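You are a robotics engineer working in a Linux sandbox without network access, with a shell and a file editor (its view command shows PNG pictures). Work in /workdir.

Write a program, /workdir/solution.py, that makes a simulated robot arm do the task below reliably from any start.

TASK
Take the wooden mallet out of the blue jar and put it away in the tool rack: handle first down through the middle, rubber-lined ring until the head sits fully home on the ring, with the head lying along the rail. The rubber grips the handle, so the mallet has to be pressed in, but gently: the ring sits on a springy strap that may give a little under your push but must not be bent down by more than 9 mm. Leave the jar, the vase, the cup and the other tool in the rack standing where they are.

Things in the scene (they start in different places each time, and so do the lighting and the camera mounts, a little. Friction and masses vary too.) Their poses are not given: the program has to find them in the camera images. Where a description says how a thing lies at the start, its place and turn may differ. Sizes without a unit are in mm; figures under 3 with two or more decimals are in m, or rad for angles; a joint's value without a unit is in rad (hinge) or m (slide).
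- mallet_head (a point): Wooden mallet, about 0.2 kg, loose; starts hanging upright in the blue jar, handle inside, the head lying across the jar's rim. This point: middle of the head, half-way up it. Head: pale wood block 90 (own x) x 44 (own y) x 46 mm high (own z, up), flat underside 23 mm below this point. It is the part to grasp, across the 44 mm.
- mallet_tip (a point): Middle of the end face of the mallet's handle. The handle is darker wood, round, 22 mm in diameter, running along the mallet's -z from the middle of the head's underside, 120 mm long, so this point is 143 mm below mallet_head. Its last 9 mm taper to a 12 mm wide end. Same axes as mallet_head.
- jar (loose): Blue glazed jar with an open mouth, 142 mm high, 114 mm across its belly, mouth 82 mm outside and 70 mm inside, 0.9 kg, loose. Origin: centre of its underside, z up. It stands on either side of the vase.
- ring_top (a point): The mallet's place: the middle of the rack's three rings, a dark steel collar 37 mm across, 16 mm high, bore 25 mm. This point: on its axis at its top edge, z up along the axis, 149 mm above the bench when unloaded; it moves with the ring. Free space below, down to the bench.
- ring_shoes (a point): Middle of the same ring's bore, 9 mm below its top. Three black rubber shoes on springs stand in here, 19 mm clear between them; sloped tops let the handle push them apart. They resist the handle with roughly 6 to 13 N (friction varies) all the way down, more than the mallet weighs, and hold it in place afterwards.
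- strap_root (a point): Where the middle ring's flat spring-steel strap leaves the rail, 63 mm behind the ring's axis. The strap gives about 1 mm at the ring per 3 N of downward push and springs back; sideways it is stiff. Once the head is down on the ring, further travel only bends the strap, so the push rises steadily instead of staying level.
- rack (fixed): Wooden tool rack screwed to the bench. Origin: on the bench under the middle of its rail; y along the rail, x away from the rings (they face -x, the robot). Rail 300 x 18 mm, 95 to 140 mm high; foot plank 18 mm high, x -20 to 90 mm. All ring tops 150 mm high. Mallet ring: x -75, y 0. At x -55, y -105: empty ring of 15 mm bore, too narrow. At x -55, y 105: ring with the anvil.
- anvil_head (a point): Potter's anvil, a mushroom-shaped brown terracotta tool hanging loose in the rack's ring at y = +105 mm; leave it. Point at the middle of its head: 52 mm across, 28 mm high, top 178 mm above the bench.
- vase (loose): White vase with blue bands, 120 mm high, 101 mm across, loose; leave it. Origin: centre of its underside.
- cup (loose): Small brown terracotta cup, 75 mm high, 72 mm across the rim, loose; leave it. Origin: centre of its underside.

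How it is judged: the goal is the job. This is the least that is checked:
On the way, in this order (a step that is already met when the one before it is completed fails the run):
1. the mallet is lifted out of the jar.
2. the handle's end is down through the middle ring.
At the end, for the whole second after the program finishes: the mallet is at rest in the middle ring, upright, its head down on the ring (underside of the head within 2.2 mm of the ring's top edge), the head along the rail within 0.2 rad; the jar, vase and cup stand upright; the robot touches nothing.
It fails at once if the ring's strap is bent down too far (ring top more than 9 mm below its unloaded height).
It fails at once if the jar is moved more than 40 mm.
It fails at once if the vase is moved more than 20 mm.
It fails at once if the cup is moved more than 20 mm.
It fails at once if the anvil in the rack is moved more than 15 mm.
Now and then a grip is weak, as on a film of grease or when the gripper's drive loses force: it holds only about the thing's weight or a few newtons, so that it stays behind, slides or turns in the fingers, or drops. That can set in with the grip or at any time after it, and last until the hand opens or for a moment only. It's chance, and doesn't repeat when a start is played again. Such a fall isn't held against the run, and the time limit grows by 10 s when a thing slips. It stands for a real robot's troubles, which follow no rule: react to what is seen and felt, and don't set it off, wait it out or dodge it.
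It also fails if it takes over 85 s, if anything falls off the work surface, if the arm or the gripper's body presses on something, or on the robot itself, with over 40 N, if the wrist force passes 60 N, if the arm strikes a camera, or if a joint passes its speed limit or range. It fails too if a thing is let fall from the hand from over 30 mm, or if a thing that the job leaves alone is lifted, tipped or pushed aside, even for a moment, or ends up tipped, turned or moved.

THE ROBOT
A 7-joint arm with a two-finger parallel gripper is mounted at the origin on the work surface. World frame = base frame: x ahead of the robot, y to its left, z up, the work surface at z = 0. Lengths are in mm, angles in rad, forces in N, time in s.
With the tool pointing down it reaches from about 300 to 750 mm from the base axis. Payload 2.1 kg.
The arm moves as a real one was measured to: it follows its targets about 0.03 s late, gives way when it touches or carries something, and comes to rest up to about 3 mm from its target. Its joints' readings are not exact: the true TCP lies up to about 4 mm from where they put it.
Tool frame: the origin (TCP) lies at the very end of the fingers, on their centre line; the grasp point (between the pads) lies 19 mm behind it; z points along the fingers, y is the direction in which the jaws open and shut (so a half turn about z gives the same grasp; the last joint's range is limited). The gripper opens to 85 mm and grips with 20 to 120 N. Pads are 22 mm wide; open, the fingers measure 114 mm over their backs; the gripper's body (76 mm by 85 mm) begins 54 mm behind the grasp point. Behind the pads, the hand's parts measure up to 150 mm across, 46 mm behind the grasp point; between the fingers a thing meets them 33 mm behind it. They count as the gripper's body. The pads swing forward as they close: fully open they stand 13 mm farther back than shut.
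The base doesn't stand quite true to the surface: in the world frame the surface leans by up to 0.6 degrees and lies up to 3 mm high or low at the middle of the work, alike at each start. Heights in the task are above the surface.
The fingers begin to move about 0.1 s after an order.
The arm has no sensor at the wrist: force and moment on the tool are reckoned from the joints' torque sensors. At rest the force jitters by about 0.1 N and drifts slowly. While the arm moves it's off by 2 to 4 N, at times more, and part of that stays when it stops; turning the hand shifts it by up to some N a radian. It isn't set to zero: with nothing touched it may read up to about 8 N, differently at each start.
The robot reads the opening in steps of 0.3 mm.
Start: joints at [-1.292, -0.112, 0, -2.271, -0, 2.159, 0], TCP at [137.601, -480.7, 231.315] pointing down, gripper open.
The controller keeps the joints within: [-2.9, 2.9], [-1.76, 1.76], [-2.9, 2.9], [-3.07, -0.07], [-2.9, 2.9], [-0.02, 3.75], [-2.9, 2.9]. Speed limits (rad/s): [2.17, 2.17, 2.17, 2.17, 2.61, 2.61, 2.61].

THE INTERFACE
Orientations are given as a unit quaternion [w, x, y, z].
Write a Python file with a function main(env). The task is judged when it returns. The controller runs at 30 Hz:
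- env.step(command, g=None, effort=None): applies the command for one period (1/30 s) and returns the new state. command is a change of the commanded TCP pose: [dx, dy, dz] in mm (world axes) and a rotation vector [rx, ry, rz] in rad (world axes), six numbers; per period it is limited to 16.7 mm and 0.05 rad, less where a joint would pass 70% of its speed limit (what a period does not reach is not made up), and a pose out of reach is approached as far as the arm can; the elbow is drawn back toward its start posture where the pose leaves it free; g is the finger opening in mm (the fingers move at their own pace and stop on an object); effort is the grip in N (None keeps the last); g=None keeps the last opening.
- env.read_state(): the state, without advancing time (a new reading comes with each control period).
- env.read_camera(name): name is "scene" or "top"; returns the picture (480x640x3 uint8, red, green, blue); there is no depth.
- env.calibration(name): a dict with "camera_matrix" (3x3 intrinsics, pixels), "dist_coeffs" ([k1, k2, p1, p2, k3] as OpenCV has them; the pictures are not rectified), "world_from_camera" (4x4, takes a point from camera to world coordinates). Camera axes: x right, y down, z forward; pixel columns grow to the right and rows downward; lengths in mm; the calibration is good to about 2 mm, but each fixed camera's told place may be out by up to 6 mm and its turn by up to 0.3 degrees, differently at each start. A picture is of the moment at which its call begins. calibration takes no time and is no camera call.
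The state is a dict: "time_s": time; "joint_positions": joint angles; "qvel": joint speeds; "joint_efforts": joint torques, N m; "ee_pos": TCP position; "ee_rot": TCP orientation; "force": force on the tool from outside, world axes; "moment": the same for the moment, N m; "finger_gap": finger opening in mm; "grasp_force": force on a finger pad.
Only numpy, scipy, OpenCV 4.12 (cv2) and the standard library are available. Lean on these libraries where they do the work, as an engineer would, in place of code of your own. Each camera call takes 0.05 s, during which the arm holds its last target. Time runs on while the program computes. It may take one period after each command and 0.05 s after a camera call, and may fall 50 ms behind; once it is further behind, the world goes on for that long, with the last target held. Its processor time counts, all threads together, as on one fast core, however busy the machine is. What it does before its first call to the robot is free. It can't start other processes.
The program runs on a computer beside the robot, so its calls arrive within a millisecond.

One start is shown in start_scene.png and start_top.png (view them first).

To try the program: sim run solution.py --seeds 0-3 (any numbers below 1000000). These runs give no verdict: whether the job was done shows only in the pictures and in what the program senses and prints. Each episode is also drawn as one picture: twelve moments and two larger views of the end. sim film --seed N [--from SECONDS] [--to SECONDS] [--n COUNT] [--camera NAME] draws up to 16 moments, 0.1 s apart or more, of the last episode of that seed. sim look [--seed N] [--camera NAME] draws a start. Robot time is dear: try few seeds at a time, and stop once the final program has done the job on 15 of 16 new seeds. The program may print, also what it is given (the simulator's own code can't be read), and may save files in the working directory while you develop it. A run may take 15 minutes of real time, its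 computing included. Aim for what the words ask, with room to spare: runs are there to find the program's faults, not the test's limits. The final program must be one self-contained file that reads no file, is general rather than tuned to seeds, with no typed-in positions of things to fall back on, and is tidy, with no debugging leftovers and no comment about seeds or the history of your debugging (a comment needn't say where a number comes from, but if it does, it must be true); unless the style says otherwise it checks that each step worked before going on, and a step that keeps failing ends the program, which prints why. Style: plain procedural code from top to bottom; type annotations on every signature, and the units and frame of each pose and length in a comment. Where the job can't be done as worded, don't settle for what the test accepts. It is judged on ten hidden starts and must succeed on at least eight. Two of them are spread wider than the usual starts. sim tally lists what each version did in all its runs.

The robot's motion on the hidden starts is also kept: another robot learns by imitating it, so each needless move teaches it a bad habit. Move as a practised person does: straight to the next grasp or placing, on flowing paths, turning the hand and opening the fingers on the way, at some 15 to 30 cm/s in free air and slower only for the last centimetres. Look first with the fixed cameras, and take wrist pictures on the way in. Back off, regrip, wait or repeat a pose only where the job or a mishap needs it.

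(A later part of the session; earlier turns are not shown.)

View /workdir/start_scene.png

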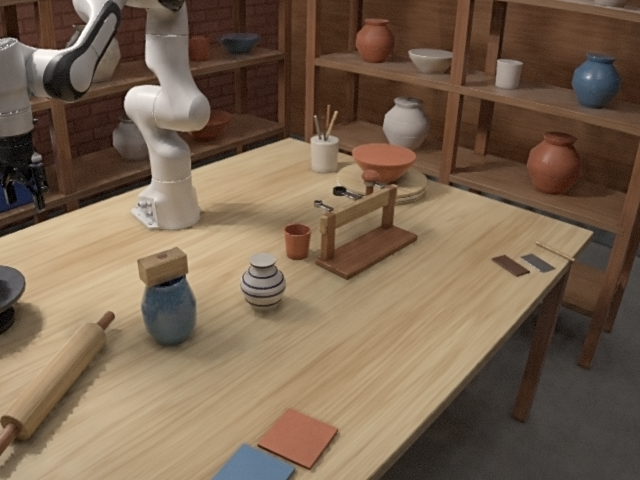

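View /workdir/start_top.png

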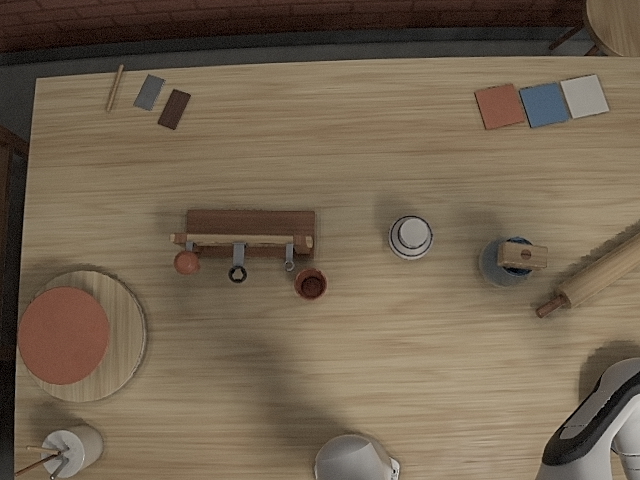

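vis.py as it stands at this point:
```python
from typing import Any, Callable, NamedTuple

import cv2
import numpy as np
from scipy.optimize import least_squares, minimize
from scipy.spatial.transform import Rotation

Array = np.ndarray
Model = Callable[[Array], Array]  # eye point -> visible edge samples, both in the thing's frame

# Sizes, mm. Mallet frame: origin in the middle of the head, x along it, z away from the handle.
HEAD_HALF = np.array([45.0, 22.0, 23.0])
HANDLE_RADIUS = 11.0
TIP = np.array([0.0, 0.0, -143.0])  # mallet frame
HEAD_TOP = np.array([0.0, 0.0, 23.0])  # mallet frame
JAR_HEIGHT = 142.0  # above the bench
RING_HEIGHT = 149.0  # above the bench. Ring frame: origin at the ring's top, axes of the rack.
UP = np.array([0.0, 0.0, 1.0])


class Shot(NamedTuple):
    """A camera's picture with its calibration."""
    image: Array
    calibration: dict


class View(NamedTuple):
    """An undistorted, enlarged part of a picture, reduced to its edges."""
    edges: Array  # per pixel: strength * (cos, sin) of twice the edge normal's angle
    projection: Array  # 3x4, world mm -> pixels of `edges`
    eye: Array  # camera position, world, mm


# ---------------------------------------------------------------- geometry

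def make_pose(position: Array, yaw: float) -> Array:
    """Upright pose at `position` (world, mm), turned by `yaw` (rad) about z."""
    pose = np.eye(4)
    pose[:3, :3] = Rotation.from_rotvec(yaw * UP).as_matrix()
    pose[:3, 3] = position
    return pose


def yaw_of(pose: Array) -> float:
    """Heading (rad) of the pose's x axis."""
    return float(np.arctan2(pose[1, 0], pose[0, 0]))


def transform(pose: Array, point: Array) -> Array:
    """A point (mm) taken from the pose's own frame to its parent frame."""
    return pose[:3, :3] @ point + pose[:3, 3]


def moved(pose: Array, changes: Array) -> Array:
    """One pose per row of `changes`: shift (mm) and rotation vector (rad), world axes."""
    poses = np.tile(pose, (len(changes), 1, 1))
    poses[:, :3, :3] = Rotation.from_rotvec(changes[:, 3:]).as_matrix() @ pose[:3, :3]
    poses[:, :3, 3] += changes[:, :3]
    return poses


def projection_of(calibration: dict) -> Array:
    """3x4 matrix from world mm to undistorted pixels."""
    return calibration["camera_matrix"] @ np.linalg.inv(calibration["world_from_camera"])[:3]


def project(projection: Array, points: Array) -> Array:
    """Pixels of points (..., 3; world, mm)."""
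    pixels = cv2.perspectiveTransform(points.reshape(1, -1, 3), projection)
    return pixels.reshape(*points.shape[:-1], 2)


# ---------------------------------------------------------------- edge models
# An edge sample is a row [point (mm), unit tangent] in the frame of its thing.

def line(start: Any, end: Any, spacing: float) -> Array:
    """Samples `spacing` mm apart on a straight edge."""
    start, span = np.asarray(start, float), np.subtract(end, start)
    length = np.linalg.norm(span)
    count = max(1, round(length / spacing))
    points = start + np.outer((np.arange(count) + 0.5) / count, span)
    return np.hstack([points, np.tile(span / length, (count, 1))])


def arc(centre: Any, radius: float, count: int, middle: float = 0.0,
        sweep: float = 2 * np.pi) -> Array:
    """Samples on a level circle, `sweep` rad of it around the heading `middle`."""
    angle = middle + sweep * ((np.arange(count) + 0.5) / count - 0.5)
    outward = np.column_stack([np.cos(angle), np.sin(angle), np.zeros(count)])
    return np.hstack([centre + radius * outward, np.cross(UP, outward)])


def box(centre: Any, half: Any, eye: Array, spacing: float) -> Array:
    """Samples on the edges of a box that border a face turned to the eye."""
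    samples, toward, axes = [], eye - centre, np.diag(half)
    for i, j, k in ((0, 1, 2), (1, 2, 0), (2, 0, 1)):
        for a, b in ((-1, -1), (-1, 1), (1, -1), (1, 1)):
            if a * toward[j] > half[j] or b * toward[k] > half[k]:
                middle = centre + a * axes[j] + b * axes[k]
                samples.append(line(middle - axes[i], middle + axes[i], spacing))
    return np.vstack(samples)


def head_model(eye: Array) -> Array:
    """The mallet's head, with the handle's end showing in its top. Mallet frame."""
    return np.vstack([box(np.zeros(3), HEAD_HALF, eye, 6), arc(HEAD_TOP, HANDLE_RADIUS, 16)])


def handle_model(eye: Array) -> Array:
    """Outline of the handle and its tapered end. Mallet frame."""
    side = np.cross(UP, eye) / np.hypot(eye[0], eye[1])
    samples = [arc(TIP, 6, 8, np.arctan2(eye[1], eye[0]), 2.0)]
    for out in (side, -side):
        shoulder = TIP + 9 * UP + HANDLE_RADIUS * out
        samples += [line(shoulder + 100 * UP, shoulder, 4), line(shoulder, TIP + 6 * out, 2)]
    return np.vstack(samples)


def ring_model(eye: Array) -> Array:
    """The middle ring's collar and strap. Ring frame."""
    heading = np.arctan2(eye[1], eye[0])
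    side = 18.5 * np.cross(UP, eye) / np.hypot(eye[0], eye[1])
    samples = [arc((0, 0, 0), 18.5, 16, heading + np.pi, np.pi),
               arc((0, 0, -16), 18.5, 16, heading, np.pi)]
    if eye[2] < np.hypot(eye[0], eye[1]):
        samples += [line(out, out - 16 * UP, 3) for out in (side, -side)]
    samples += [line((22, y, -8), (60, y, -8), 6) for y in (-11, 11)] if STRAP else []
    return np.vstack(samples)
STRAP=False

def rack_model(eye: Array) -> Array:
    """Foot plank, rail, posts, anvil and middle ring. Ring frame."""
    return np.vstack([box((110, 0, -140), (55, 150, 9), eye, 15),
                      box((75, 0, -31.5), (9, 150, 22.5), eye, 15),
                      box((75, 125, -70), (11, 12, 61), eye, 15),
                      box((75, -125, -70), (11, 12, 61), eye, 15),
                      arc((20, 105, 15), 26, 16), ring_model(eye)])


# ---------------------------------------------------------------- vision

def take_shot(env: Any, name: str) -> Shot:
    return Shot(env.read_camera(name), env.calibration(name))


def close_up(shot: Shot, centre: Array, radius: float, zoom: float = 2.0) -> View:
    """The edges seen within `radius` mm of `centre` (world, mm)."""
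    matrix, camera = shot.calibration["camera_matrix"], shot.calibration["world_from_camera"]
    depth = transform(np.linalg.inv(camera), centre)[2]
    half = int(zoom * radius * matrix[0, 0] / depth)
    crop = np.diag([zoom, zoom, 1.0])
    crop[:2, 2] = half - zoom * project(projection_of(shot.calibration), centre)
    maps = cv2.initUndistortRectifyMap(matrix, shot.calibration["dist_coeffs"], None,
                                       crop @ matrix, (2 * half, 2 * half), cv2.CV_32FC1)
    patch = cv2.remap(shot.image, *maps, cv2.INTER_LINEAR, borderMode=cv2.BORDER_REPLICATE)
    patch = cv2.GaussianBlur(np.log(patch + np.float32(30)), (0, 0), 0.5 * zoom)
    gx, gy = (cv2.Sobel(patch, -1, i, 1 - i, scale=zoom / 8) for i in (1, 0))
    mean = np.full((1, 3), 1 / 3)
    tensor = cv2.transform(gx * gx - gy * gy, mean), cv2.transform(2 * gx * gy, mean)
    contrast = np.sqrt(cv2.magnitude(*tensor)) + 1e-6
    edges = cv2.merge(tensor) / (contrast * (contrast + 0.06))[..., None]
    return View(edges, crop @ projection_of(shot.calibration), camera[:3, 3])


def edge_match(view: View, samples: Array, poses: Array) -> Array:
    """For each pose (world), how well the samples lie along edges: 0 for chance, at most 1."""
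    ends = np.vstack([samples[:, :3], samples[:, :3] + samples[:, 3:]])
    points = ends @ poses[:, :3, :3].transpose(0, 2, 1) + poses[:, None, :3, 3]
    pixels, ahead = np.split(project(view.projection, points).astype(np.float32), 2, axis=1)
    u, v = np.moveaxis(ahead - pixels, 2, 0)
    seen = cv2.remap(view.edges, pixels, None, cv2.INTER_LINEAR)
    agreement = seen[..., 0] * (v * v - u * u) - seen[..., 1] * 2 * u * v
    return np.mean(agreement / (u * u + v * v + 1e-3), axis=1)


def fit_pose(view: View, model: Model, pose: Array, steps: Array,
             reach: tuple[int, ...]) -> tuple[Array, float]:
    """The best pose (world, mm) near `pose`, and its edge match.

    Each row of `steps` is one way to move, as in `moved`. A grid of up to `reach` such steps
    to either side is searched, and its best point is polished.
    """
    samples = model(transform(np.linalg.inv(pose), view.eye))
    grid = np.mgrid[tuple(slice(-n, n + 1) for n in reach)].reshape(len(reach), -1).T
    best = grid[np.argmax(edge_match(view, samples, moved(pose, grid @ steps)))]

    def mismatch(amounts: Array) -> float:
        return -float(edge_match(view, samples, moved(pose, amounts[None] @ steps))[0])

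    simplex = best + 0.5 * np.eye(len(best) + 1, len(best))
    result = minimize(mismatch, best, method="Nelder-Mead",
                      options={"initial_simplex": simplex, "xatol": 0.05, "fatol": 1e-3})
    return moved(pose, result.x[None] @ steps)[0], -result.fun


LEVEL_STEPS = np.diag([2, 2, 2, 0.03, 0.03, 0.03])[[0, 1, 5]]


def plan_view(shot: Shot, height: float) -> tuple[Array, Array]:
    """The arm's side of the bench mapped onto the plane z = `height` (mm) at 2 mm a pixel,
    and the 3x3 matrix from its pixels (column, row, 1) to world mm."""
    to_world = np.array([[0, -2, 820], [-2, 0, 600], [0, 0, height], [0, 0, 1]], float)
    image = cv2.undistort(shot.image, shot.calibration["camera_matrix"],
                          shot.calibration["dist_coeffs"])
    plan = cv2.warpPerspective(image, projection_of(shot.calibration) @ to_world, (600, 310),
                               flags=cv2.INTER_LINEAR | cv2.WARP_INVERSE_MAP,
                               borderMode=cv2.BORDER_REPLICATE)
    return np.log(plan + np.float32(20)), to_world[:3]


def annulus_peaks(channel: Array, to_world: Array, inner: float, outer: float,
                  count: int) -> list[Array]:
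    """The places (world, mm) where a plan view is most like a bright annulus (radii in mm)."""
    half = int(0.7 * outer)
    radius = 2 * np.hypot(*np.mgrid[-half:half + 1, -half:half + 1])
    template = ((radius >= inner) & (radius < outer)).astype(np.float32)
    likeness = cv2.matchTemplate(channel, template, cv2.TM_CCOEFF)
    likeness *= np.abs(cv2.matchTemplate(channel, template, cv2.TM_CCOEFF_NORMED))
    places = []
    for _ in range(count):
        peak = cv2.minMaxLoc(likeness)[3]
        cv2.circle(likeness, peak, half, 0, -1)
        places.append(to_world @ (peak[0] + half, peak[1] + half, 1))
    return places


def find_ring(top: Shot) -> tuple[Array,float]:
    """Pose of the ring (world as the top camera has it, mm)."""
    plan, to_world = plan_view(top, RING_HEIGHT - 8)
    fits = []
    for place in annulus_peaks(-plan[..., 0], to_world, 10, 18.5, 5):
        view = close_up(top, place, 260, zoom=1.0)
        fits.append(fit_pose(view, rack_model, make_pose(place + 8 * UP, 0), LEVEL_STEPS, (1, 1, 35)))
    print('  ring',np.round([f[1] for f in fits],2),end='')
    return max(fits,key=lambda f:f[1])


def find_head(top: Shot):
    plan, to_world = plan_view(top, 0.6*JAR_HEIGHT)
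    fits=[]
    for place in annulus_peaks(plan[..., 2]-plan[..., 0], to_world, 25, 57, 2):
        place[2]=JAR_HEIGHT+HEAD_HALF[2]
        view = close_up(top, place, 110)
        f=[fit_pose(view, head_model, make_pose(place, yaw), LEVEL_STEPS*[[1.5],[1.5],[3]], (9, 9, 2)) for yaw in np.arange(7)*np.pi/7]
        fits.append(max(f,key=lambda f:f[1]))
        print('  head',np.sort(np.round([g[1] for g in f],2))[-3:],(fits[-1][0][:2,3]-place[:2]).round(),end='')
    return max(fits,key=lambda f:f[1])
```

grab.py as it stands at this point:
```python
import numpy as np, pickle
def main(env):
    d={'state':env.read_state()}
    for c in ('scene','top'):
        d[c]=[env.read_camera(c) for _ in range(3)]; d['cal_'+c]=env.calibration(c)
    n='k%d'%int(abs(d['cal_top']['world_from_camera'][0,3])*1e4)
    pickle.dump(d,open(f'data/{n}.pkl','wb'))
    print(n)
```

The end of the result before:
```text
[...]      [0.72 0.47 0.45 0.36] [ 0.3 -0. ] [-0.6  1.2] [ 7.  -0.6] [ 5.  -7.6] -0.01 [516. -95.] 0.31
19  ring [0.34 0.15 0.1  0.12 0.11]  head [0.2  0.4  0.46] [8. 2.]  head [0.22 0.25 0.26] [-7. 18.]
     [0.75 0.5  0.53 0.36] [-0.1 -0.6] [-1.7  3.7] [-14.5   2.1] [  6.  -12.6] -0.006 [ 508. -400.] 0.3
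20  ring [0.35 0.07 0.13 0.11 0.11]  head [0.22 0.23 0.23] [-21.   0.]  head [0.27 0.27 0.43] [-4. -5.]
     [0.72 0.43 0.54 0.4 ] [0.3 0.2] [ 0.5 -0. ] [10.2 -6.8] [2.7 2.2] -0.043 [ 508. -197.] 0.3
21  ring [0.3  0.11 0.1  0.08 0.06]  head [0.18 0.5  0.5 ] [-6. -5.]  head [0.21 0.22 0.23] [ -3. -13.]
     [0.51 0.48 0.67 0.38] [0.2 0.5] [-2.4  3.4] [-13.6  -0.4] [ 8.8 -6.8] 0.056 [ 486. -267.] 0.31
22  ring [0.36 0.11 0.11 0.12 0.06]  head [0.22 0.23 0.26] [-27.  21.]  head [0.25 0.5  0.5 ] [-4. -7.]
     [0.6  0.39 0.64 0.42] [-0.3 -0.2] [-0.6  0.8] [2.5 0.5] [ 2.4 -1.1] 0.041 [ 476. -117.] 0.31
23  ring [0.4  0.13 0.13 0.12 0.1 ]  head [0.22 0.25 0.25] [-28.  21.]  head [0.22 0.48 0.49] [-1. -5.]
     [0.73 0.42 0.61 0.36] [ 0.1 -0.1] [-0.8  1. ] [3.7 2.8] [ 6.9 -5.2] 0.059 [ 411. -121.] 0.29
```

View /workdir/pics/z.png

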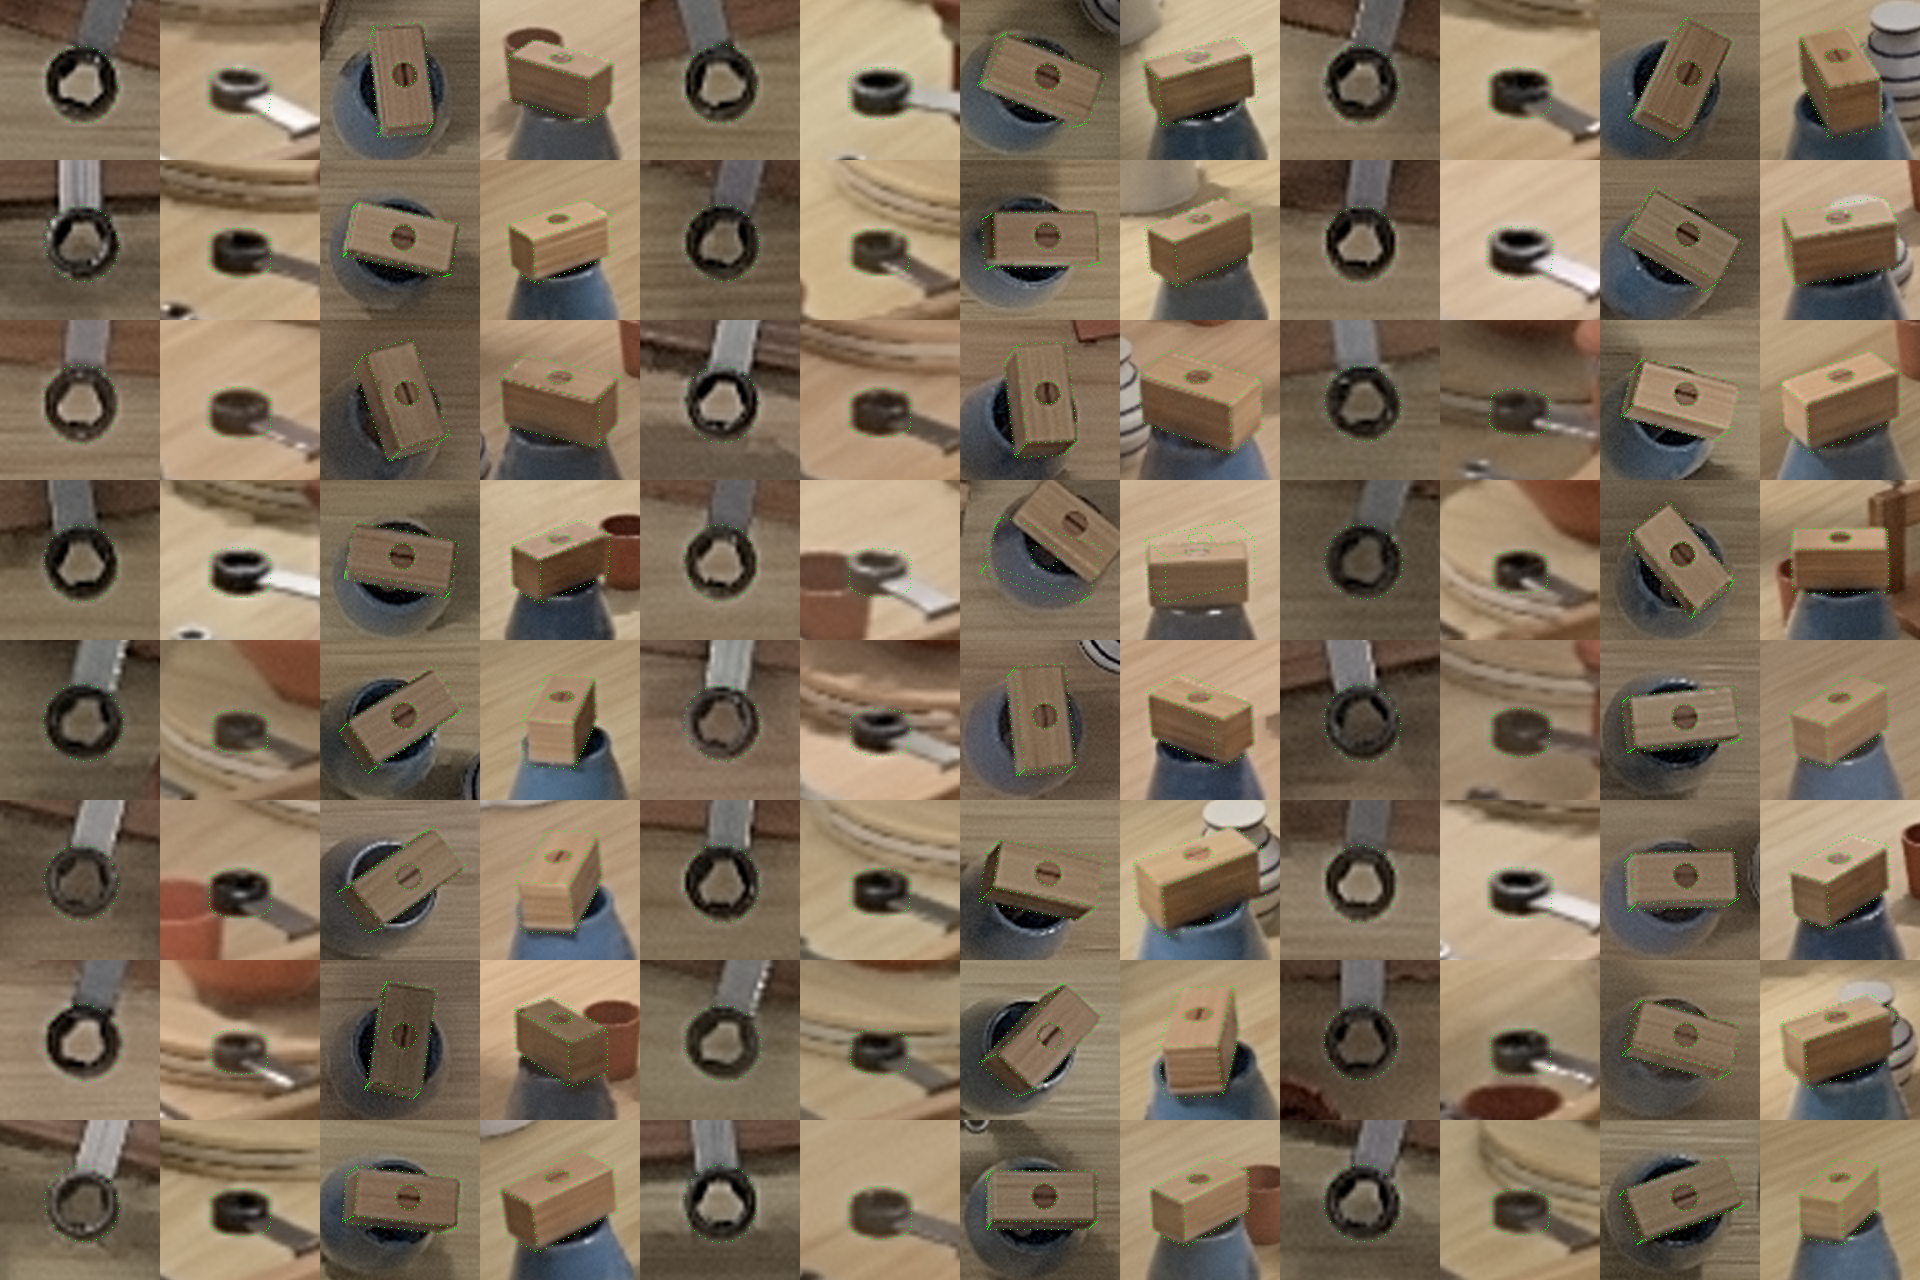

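```bash
cd /workdir; python3 - <<'E'
s=open('vis.py').read()
s=s.replace("patch = cv2.GaussianBlur(np.log(patch + np.float32(30)), (0, 0), 0.5 * zoom)","patch = cv2.GaussianBlur(patch / np.float32(patch.mean() + 20), (0, 0), 0.5 * zoom)")
s=s.replace("""    samples += [line((22, y, -8), (60, y, -8), 6) for y in (-11, 11)] if STRAP else []
""","").replace("STRAP=False\n","\n")
s=s.replace("LEVEL_STEPS*[[1.5],[1.5],[3]], (9, 9, 2))","LEVEL_STEPS*[[1],[1],[3]], (12, 12, 2))").replace("annulus_peaks(plan[..., 2]-plan[..., 0], to_world, 25, 57, 2)","annulus_peaks(plan[..., 2]-plan[..., 0], to_world, 25, 57, 2)")
open('vis.py','w').write(s)
E
OMP_NUM_THREADS=1 OPENBLAS_NUM_THREADS=1 python3 t1.py
cp vis.py e1.py; cat >> e1.py <<'E'

from scipy.interpolate import BSpline
import pickle
TOP,SCENE,BENCH,RING,HEAD,HOLD=slice(0,6),slice(6,12),slice(12,15),slice(15,18),slice(18,21),slice(21,27)
FLIP=np.diag([1.,-1,-1])
def hand_pose(s):
    p=np.eye(4); p[:3,:3]=Rotation.from_quat(s['ee_rot'],scalar_first=True).as_matrix()@FLIP; p[:3,3]=s['ee_pos']; return p
LOG=[];SH={}
def command(env,target,pose,g=None,effort=None,tag=''):
    turn=Rotation.from_matrix(pose[:3,:3]@target[:3,:3].T).as_rotvec()
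    s=env.step(np.r_[pose[:3,3]-target[:3,3],turn],g,effort); target[:]=pose
    LOG.append((tag,pose.copy(),s)); return s
def path(start,via,goal,speed):
    pts=np.array([start[:3,3],*via,goal[:3,3]]); k=min(2,len(pts)-1)
    c=BSpline(np.r_[[0]*k,np.linspace(0,1,len(pts)-k+1),[1]*k],pts,k)(np.linspace(0,1,300))
    L=np.r_[0,np.cumsum(np.linalg.norm(np.diff(c,axis=0),axis=1))]
    turn=Rotation.from_matrix(goal[:3,:3]@start[:3,:3].T).as_rotvec()
    T=max(L[-1]/speed,np.linalg.norm(turn)/0.6,.3); n=int(T*30)
    t=np.arange(1,n+1)/n; u=t*t*(3-2*t); w=np.clip(t/.8,0,1); w=w*w*(3-2*w)
    return moved(start,np.c_[np.array([np.interp(u*L[-1],L,c[:,i]) for i in range(3)]).T-start[:3,3],np.outer(w,turn)])
def update(b,f):
    mean,cov=b; root=np.linalg.cholesky(cov)
    r=least_squares(lambda z:np.r_[z,f(mean+root@z)],np.zeros(len(mean)),method='lm',xtol=1e-3,ftol=1e-3)
    mean+=root@r.x; cov[:]=root@np.linalg.inv(r.jac.T@r.jac)@root.T
    print('cost',round(r.cost,1),mean.round(3))
def ray_err(shot,err,p,seen):
    P=projection_of(shot.calibration); c=dict(shot.calibration); c['world_from_camera']=moved(c['world_from_camera'],err[None])[0]
    return (project(projection_of(c),p.copy())-project(P,seen.copy()))/0.35
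def main(env):
    np.set_printoptions(suppress=True,linewidth=250)
    top,sc=take_shot(env,'top'),take_shot(env,'scene')
    def snap(n):
        SH[n]=(tuple(take_shot(env,'top')),tuple(take_shot(env,'scene')),env.read_state()); return Shot(*SH[n][1])
    SH['start']=(tuple(top),tuple(sc),env.read_state())
    r,s=find_ring(top); h,s2=find_head(top); print()
    r1,a=fit_pose(close_up(top,r[:3,3],50),ring_model,r,LEVEL_STEPS[:2],(1,1))
    v=close_up(sc,transform(r,np.array([70,0,-70])),230)
    rs,b=fit_pose(v,rack_model,r,LEVEL_STEPS[:2]*1.5,(14,14))
    rs1,c=fit_pose(v,ring_model,rs,LEVEL_STEPS[:2],(2,2))
    g=h.copy(); g[:3,3]+=rs1[:3,3]-r1[:3,3]
    hs,d=fit_pose(close_up(sc,g[:3,3],100),head_model,g,LEVEL_STEPS[:2],(8,8))
    mean=np.zeros(27); mean[RING]=r1[:3,3]; mean[HEAD]=h[:3,3]
    cam=[3]*3+[.003]*3
    B=(mean,np.diag(np.square(cam+cam+[2,.005,.005]+[50]*9+[.008,.008,.01])))
    bz=lambda x,p:x[BENCH]@(1,p[0]-500,p[1])
    update(B,lambda x:np.r_[ray_err(top,x[TOP],x[RING],r1[:3,3]),ray_err(top,x[TOP],x[HEAD]+HEAD_TOP,h[:3,3]+HEAD_TOP),ray_err(sc,x[SCENE],x[RING],rs1[:3,3]),ray_err(sc,x[SCENE],x[HEAD],hs[:3,3]),(x[RING][2]-149-bz(x,x[RING]))/.5,(x[HEAD][2]-165-bz(x,x[HEAD]))/.5])
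    target=hand_pose(env.read_state())
    near=lambda y,ref:ref+(y-ref+np.pi/2)%np.pi-np.pi/2
    goal=make_pose(mean[HEAD]-12*UP,near(yaw_of(h),-1.1)); p=goal[:3,3]
    try:
        for q in path(target,[p+95*UP,p+20*UP],goal,200): command(env,target,q,85,tag='reach')
        for i in range(24): s=command(env,target,goal,0,80,'close')
        H0=hand_pose(s); snap('closed')
        update(B,lambda x:(x[HOLD][:3]-transform(np.linalg.inv(H0),x[HEAD])*[1,0,1])/.7)
        hold=lambda x:moved(np.eye(4),x[HOLD][None])[0]
        def over(z):
            g=make_pose(mean[RING]+z*UP,near(yaw_of(r)+np.pi/2,yaw_of(H0))); g[:3,3]-=g[:3,:3]@transform(hold(mean),TIP); return g
        goal=over(18)
        for q in path(target,[p+85*UP,p+180*UP,goal[:3,3]+40*UP],goal,200): s=command(env,target,q,tag='carry')
        for i in range(4): s=command(env,target,goal,tag='hover')
        H=hand_pose(s); sh=snap('hover')
        g=H@hold(mean); g[:3,3]+=rs1[:3,3]-mean[RING]
        v=close_up(sh,transform(g,TIP/2),130); right=sh.calibration['world_from_camera'][:3,0]
        st=np.array([np.r_[2*right,0,0,0],np.r_[2*UP,0,0,0]])
        m,sco=fit_pose(v,lambda e:np.vstack([handle_model(e),box(np.zeros(3),HEAD_HALF,e,6)]),g,st,(7,7))
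        print('hover fit',sco,(m-g)[:3,3]); SH['m']=m
        update(B,lambda x:ray_err(sh,x[SCENE],transform(H@hold(x),TIP*.6),transform(m,TIP*.6)))
        X=np.random.multivariate_normal(mean,B[1],100); print('sd',np.sqrt(np.linalg.eigvalsh(np.cov(np.array([transform(H@hold(x),TIP)-x[RING] for x in X])[:,:2].T))))
        goal=over(8); print('lag',(target-H)[:3,3]); goal[:3,3]+=(target-H)[:3,3]; SH['B']=B; SH['home']=over(-120)
        for q in path(target,[],goal,50): s=command(env,target,q,tag='align')
        f0=s['force']
        for i in range(200):
            q=target.copy(); q[2,3]-=0.7 if i<35 or s['ee_pos'][2]<SH['home'][2,3]+8 else 1.5
            s=command(env,target,q,tag='push')
            f=s['force']-f0
            if f[2]>16 or np.hypot(*f[:2])>20 or s['ee_pos'][2]<SH['home'][2,3]-9: break
        snap('home')
        for i in range(20): s=command(env,target,q,85,tag='open')
        q=target.copy(); q[2,3]+=70
        for q in path(target,[],q,150): s=command(env,target,q,tag='up')
        snap('end')
    finally:
        n='k%d'%int(abs(top.calibration['world_from_camera'][0,3])*1e4); print(n)
        pickle.dump((LOG,SH),open(f'data/{n}.pkl','wb'))
E
cat > run.sh <<'E'
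sim run $1 --seeds $2 > g.log; cat g.log; python3 - <<'F'
import re,os
t=open('/workdir/g.log').read()
for blk in re.split(r'(?m)^(?=seed \d+:)',t):
    m=re.match(r'seed (\d+):.*?(k\d{4,})\n',blk,re.S)
    if m: os.rename(f'/workdir/data/{m[2]}.pkl',f'/workdir/data/r{m[1]}.pkl')
F
E
sh run.sh e1.py 0-2
```

```text
0  ring [0.36 0.15 0.05 0.08 0.08]  head [0.43 0.47 0.47] [5. 4.]  head [0.22 0.25 0.27] [-23.  19.]
     [0.75 0.44 0.48 0.47] [-0.2  0.2] [-0.8  0.1] [-5.7  9.9] [-0.4 -6. ] 0.053 [565. -80.] 0.51
1  ring [0.34 0.08 0.1  0.09 0.09]  head [0.22 0.22 0.22] [-4. -1.]  head [0.23 0.39 0.39] [-6. -4.]
     [0.73 0.44 0.71 0.4 ] [0.6 0.6] [ 0.4 -0.7] [ 11.4 -13.3] [ 7.7 -5.1] 0.019 [ 430. -212.] 0.41
2  ring [0.38 0.06 0.1  0.11 0.08]  head [0.22 0.42 0.48] [ 2. -1.]  head [0.21 0.23 0.23] [-20.   7.]
     [0.77 0.51 0.67 0.41] [ 0.3 -0.4] [-2.1  1.9] [-10.2   5.9] [ 7.6 -7.1] 0.006 [ 566. -277.] 0.41
3  ring [0.34 0.12 0.12 0.11 0.09]  head [0.21 0.21 0.23] [-22.  22.]  head [0.35 0.52 0.53] [-6. -3.]
     [0.52 0.43 0.64 0.44] [-0.1 -0.3] [0.6 0. ] [  5.7 -10.1] [6.1 1.9] 0.024 [ 416. -109.] 0.4
4  ring [0.31 0.11 0.11 0.11 0.08]  head [0.24 0.46 0.46] [-4. -7.]  head [0.22 0.23 0.23] [-22. -16.]
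     [0.74 0.44 0.61 0.43] [ 0.3 -0.1] [-1.7  2. ] [-1.8  3. ] [ 5.3 -7.9] 0.014 [ 410. -233.] 0.41
5  ring [0.37 0.13 0.1  0.11 0.14]  head [0.26 0.48 0.48] [-2. -3.]  head [0.23 0.23 0.23] [-22.   7.]
     [0.72 0.46 0.58 0.44] [0.3 0.4] [ 0.6 -1. ] [ 3.2 -6.1] [ 1.2 -1.4] 0.014 [ 566. -245.] 0.43
6  ring [0.32 0.11 0.08 0.09 0.09]  head [0.19 0.2  0.21] [-16.  20.]  head [0.26 0.38 0.39] [12. -1.]
     [0.73 0.48 0.69 0.36] [0.5 0.3] [-0.9  2. ] [-4.2 -0.4] [ 2.9 -3. ] 0.018 [ 600. -235.] 0.41
7  ring [0.33 0.1  0.05 0.11 0.14]  head [0.31 0.46 0.46] [11. -4.]  head [0.2  0.2  0.26] [-24.  17.]
     [0.59 0.4  0.64 0.38] [-0.9 -1.1] [-2.4  4.5] [-3.1  8.7] [ 0.6 -5.2] -0.047 [ 649. -256.] 0.4
8  ring [0.35 0.09 0.15 0.09 0.06]  head [0.21 0.21 0.22] [-13.  22.]  head [0.3  0.47 0.5 ] [ 2. -4.]
     [0.75 0.43 0.41 0.45] [-0.5  0.6] [0.9 0.7] [ 15.2 -11.6] [0.8 1.6] 0.078 [ 586. -238.] 0.41
9  ring [0.35 0.11 0.08 0.08 0.09]  head [0.21 0.22 0.24] [-24.  26.]  head [0.25 0.36 0.44] [-3. -4.]
     [0.75 0.49 0.69 0.41] [0. 0.] [-0.7 -0.3] [-10.4   1.6] [ 1.9 -4.5] 0.029 [475. -44.] 0.39
10  ring [0.32 0.06 0.08 0.11 0.13]  head [0.2  0.21 0.22] [-24.  24.]  head [0.2  0.22 0.24] [ 12. -19.]
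     [0.75 0.42 0.32 0.14] [0.8 0.1] [-0.6  1.3] [7.2 6. ] [  7.1 -10.8] 0.388 [ 468. -145.] 0.44
11  ring [0.3  0.07 0.09 0.12 0.09]  head [0.21 0.23 0.25] [-19.  21.]  head [0.28 0.47 0.47] [-0.  5.]
     [0.72 0.44 0.59 0.55] [-0.8 -0. ] [-0.1  0.2] [  4.3 -10.6] [ 3.4 -2.6] -0.02 [552. -45.] 0.51
12  ring [0.34 0.11 0.13 0.11 0.1 ]  head [0.21 0.47 0.47] [-0. -7.]  head [0.21 0.24 0.24] [-22.  17.]
     [0.76 0.41 0.56 0.39] [0.3 0.3] [ 1.7 -0.8] [ 14.1 -24.2] [2.6 2.4] -0.023 [ 508. -165.] 0.5
13  ring [0.32 0.05 0.12 0.11 0.1 ]  head [0.19 0.2  0.2 ] [-21.  25.]  head [0.42 0.42 0.42] [5. 1.]
     [0.6  0.43 0.34 0.4 ] [-0.2 -0. ] [1.2 0.4] [  0.8 -15.2] [2.4 1.9] -0.152 [ 499. -159.] 0.49
14  ring [0.32 0.1  0.08 0.13 0.11]  head [0.2  0.21 0.21] [-25.  24.]  head [0.23 0.47 0.47] [-3. -6.]
     [0.5  0.37 0.63 0.36] [-0.4  0.3] [-2.6  2.2] [-8.5  4.3] [ 4.6 -6.8] 0.096 [ 447. -150.] 0.44
15  ring [0.31 0.14 0.1  0.12 0.08]  head [0.33 0.36 0.41] [ 5. -2.]  head [0.21 0.21 0.22] [ 1. 23.]
     [0.58 0.43 0.59 0.36] [-0.4 -0.3] [-0.4  2.3] [ 4.3 -1.7] [ 2.5 -4.7] 0.012 [ 465. -316.] 0.41
16  ring [0.37 0.11 0.16 0.13 0.06]  head [0.2  0.2  0.22] [-22.  14.]  head [0.25 0.44 0.44] [  5. -11.]
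     [0.75 0.48 0.64 0.36] [0.1 0.3] [-0.6  0. ] [9.1 4.3] [ 8.2 -3.1] -0.023 [ 593. -313.] 0.43
17  ring [0.37 0.13 0.07 0.09 0.12]  head [0.25 0.53 0.53] [-1. -6.]  head [0.21 0.21 0.21] [-8.  4.]
     [0.76 0.45 0.59 0.41] [0.2 0.3] [ 0.7 -1.2] [ 13.1 -10.7] [1.7 0.4] 0.017 [ 485. -144.] 0.44
18  ring [0.37 0.12 0.06 0.06 0.08]  head [0.19 0.19 0.23] [-21.  24.]  head [0.18 0.44 0.44] [10.  3.]
     [0.71 0.45 0.45 0.34] [ 0.3 -0. ] [-0.8  1.2] [ 6.9 -0.7] [ 5.  -7.5] -0.012 [516. -95.] 0.4
19  ring [0.32 0.16 0.11 0.12 0.11]  head [0.21 0.43 0.43] [8. 2.]  head [0.21 0.23 0.24] [-7. 18.]
     [0.75 0.48 0.52 0.35] [-0.1 -0.6] [-2.   3.1] [-14.7   1.5] [  6.4 -12.1] -0.017 [ 508. -400.] 0.42
20  ring [0.32 0.07 0.1  0.11 0.11]  head [0.22 0.23 0.23] [-22.   0.]  head [0.26 0.26 0.42] [-4. -5.]
     [0.73 0.41 0.53 0.4 ] [0.3 0.2] [ 0.4 -0.3] [10.2 -6.9] [2.7 1.9] -0.04 [ 508. -197.] 0.42
21  ring [0.27 0.1  0.1  0.09 0.07]  head [0.18 0.48 0.49] [-7. -5.]  head [0.21 0.21 0.22] [ -0. -14.]
     [0.51 0.46 0.66 0.38] [0.1 0.7] [-2.6  3.1] [-13.6  -0.7] [ 9.6 -6.3] 0.018 [ 485. -267.] 0.41
22  ring [0.34 0.09 0.11 0.13 0.06]  head [0.19 0.19 0.23] [-26.  26.]  head [0.25 0.49 0.49] [-4. -7.]
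     [0.6  0.38 0.64 0.41] [-0.3 -0.4] [-0.7  1. ] [2.  0.3] [ 3.1 -1. ] 0.039 [ 476. -117.] 0.42
23  ring [0.37 0.12 0.13 0.12 0.09]  head [0.2  0.21 0.24] [-25.  20.]  head [0.22 0.46 0.49] [ 1. -5.]
     [0.73 0.4  0.59 0.35] [-0.2 -0.2] [-1.   0.7] [3.7 2.6] [ 4.7 -4.5] -0.009 [ 413. -121.] 0.42
seed 0: ran (11.3 s, 0.53 s of it while the program computed)
  peaks (forces smoothed over 0.04 s; joint_speed as a share of its limit): {'wrist_N': 13.47, 'joint_speed': 0.45}
  printed:
      ring [0.36 0.15 0.06 0.09 0.06]  head [0.46 0.46 0.48] [4. 4.]  head [0.22 0.23 0.26] [-24.  18.]
    cost 2.1 [ -0.223  -0.889   1.525  -0.     -0.     -0.001   0.218   0.901  -1.699  -0.002  -0.001   0.      0.077   0.      0.002 613.915 147.061 149.463 564.554 -82.042 164.885   0.      0.      0.      0.      0.      0.   ]
    cost 0.0 [ -0.227  -0.886   1.523  -0.     -0.     -0.001   0.219   0.899  -1.704  -0.002  -0.001   0.      0.061   0.      0.002 613.911 147.067 149.447 564.549 -82.038 164.867   0.566   0.     11.993   0.      0.      0.   ]
    hover fit 0.3428193926811218 [-0.22388132 -0.18380062  1.63592068]
    cost 0.1 [  0.366  -1.286   1.575  -0.001  -0.001  -0.001   0.383   0.915  -1.904  -0.003  -0.001  -0.      0.126   0.      0.001 615.235 146.111 149.427 565.905 -82.969 164.983   1.867   0.035  12.193   0.     -0.      0.   ]
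    sd [1.21309628 3.18343379]
    lag [-0.31806917  2.3069711   2.26240466]
    k2939536
seed 1: ran (10.79 s, 0.46 s of it while the program computed)
  peaks (forces smoothed over 0.04 s; joint_speed as a share of its limit): {'wrist_N': 13.97, 'joint_speed': 0.42}
  printed:
      ring [0.33 0.1  0.1  0.08 0.08]  head [0.21 0.21 0.22] [-11.   5.]  head [0.23 0.39 0.39] [-6. -4.]
    cost 3.8 [   1.187   -1.457    1.467   -0.002   -0.001    0.001   -1.221    1.462    1.991    0.       0.003   -0.001   -1.53     0.003    0.007  551.861   94.194  148.421  433.596 -217.01   161.523    0.       0.       0.       0.       0.       0.   ]
    cost 0.0 [   1.184   -1.455    1.464   -0.002   -0.001    0.001   -1.219    1.458    1.987    0.       0.003   -0.001   -1.545    0.003    0.007  551.858   94.198  148.407  433.591 -217.009  161.506   -0.358    0.      11.125    0.       0.       0.   ]
    hover fit 0.44026342034339905 [0.09841569 0.0770457  0.56068044]
    cost 0.4 [   1.654   -2.069    1.169   -0.003   -0.002    0.001   -1.549    1.646    1.743   -0.       0.003   -0.001   -1.307    0.002    0.006  552.601   92.778  148.496  434.517 -218.155  162.026    0.22     0.072   11.853    0.001    0.001   -0.   ]
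    sd [1.09788359 2.08683839]
    lag [-0.01748104  0.94191356  2.04258553]
    k2933050
seed 2: ran (11.48 s, 0.45 s of it while the program computed)
  peaks (forces smoothed over 0.04 s; joint_speed as a share of its limit): {'wrist_N': 15.17, 'joint_speed': 0.54}
  printed:
      ring [0.38 0.1  0.06 0.12 0.08]  head [0.21 0.42 0.48] [ 3. -1.]  head [0.2  0.21 0.25] [-20.   7.]
    cost 1.6 [  -0.548   -0.196   -0.046   -0.001    0.001    0.001    0.557    0.203   -0.341   -0.002   -0.001   -0.002    0.173    0.       0.006  564.208  120.895  149.999  566.206 -277.945  163.486    0.       0.       0.       0.       0.       0.   ]
    cost 0.0 [  -0.552   -0.192   -0.05    -0.001    0.001    0.001    0.56     0.2     -0.346   -0.002   -0.001   -0.002    0.158    0.       0.006  564.203  120.904  149.984  566.2   -277.94   163.467   -0.019    0.      12.1      0.       0.       0.   ]
    hover fit 0.36794158816337585 [1.14477583 0.90848526 1.60745504]
    cost 0.4 [  -0.691   -0.921   -0.259   -0.001    0.001    0.001   -0.201    0.08    -0.345   -0.003   -0.      -0.002    0.248    0.       0.005  563.708  119.184  149.912  565.736 -279.407  163.885    0.22    -0.039   12.714   -0.       0.001    0.   ]
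    sd [1.10874819 1.81592511]
    lag [-0.2034535   1.20577406  1.53791499]
    k2911245
seed 0 drawn, picture: /workdir/pics/film_42_0.png
seed 1 drawn, picture: /workdir/pics/film_42_1.png
seed 2 drawn, picture: /workdir/pics/film_42_2.png
3 run
```

View /workdir/pics/film_42_0.png

```bash
cd /workdir; python3 -c "import matplotlib" ; cat > a1.py <<'E'
import pickle,numpy as np,cv2
np.set_printoptions(suppress=True,linewidth=200,precision=1)
o=[]
for i in range(3):
    LOG,SH=pickle.load(open(f'data/r{i}.pkl','rb'))
    print('seed',i)
    for k,(tag,p,s) in enumerate(LOG):
        if (i==0 and (k%4==0 or tag in('close','hover'))) or (tag=='push' and (k%4==0 or LOG[k+12][0]!='push')):
            print(tag,round(s['time_s'],2),s['ee_pos']-SH['home'][:3,3],p[:3,3]-s['ee_pos'],s['force'],(s['moment']*1000).round(),round(s['finger_gap'],1),round(s['grasp_force'],1))
    o.append(np.hstack([cv2.resize(SH[n][c][0][y:y+240,x:x+240,::-1],None,fx=2,fy=2,interpolation=cv2.INTER_CUBIC) for n,c,x,y in(('closed',0,280,90),('closed',1,130,100),('hover',0,150,70),('hover',1,240,40))]))
cv2.imwrite('pics/z.png',np.vstack(o))
E
python3 a1.py
```

View /workdir/pics/z.png

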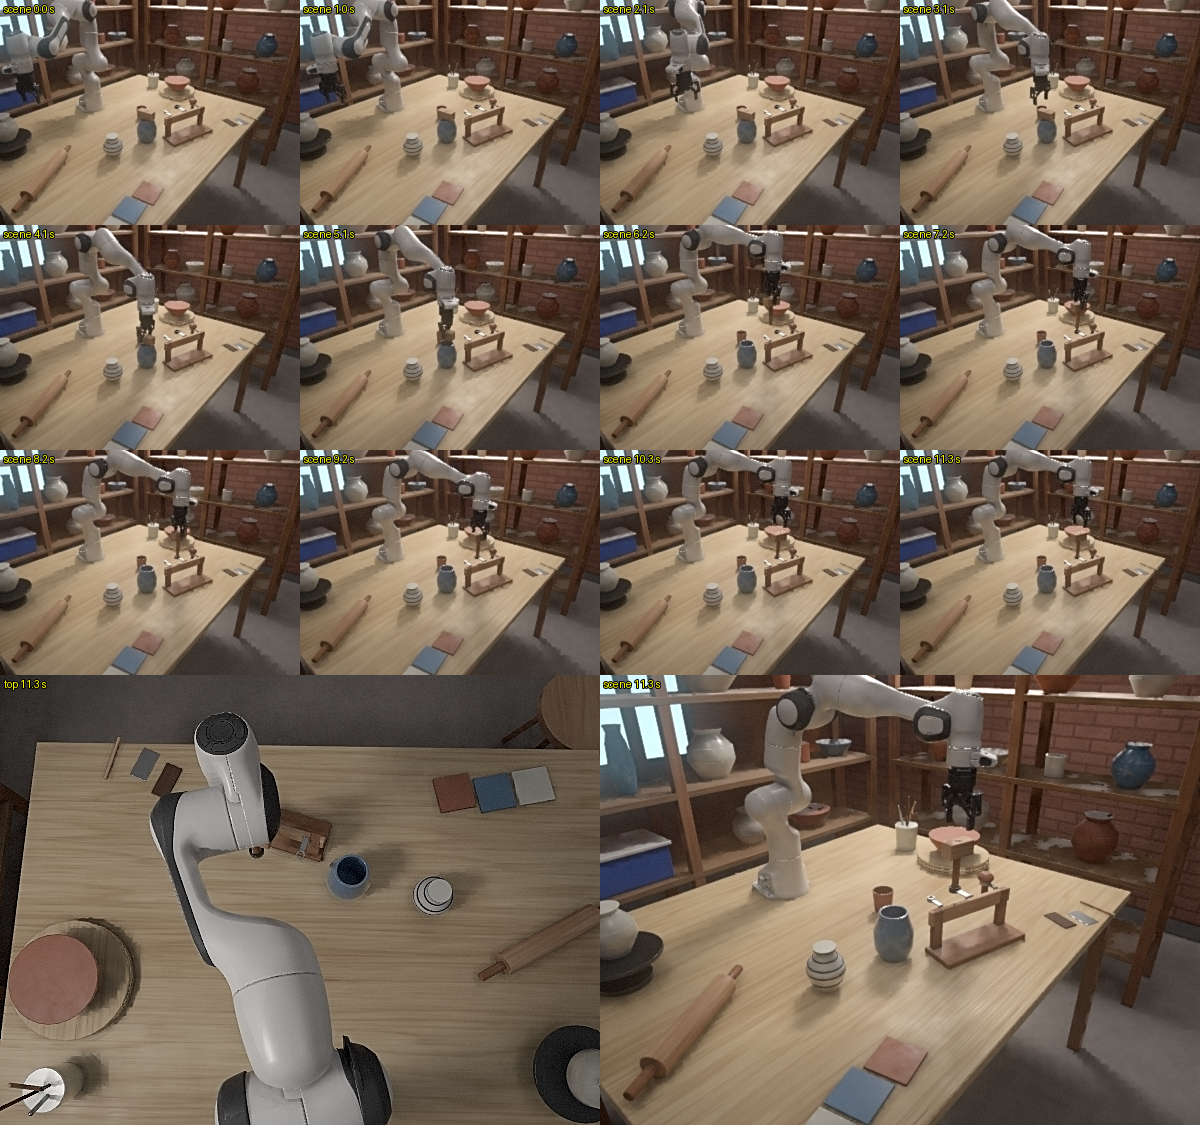

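```text
seed 0
Traceback (most recent call last):
  File "<string>", line 1, in <module>
    import matplotlib
ModuleNotFoundError: No module named 'matplotlib'
Traceback (most recent call last):
  File "/workdir/a1.py", line 9, in <module>
    print(tag,round(s['time_s'],2),s['ee_pos']-SH['home'][:3,3],p[:3,3]-s['ee_pos'],s['force'],(s['moment']*1000).round(),round(s['finger_gap'],1),round(s['grasp_force'],1))
                                               ~~~~~~~~~~^^^^^^
TypeError: tuple indices must be integers or slices, not tuple
```

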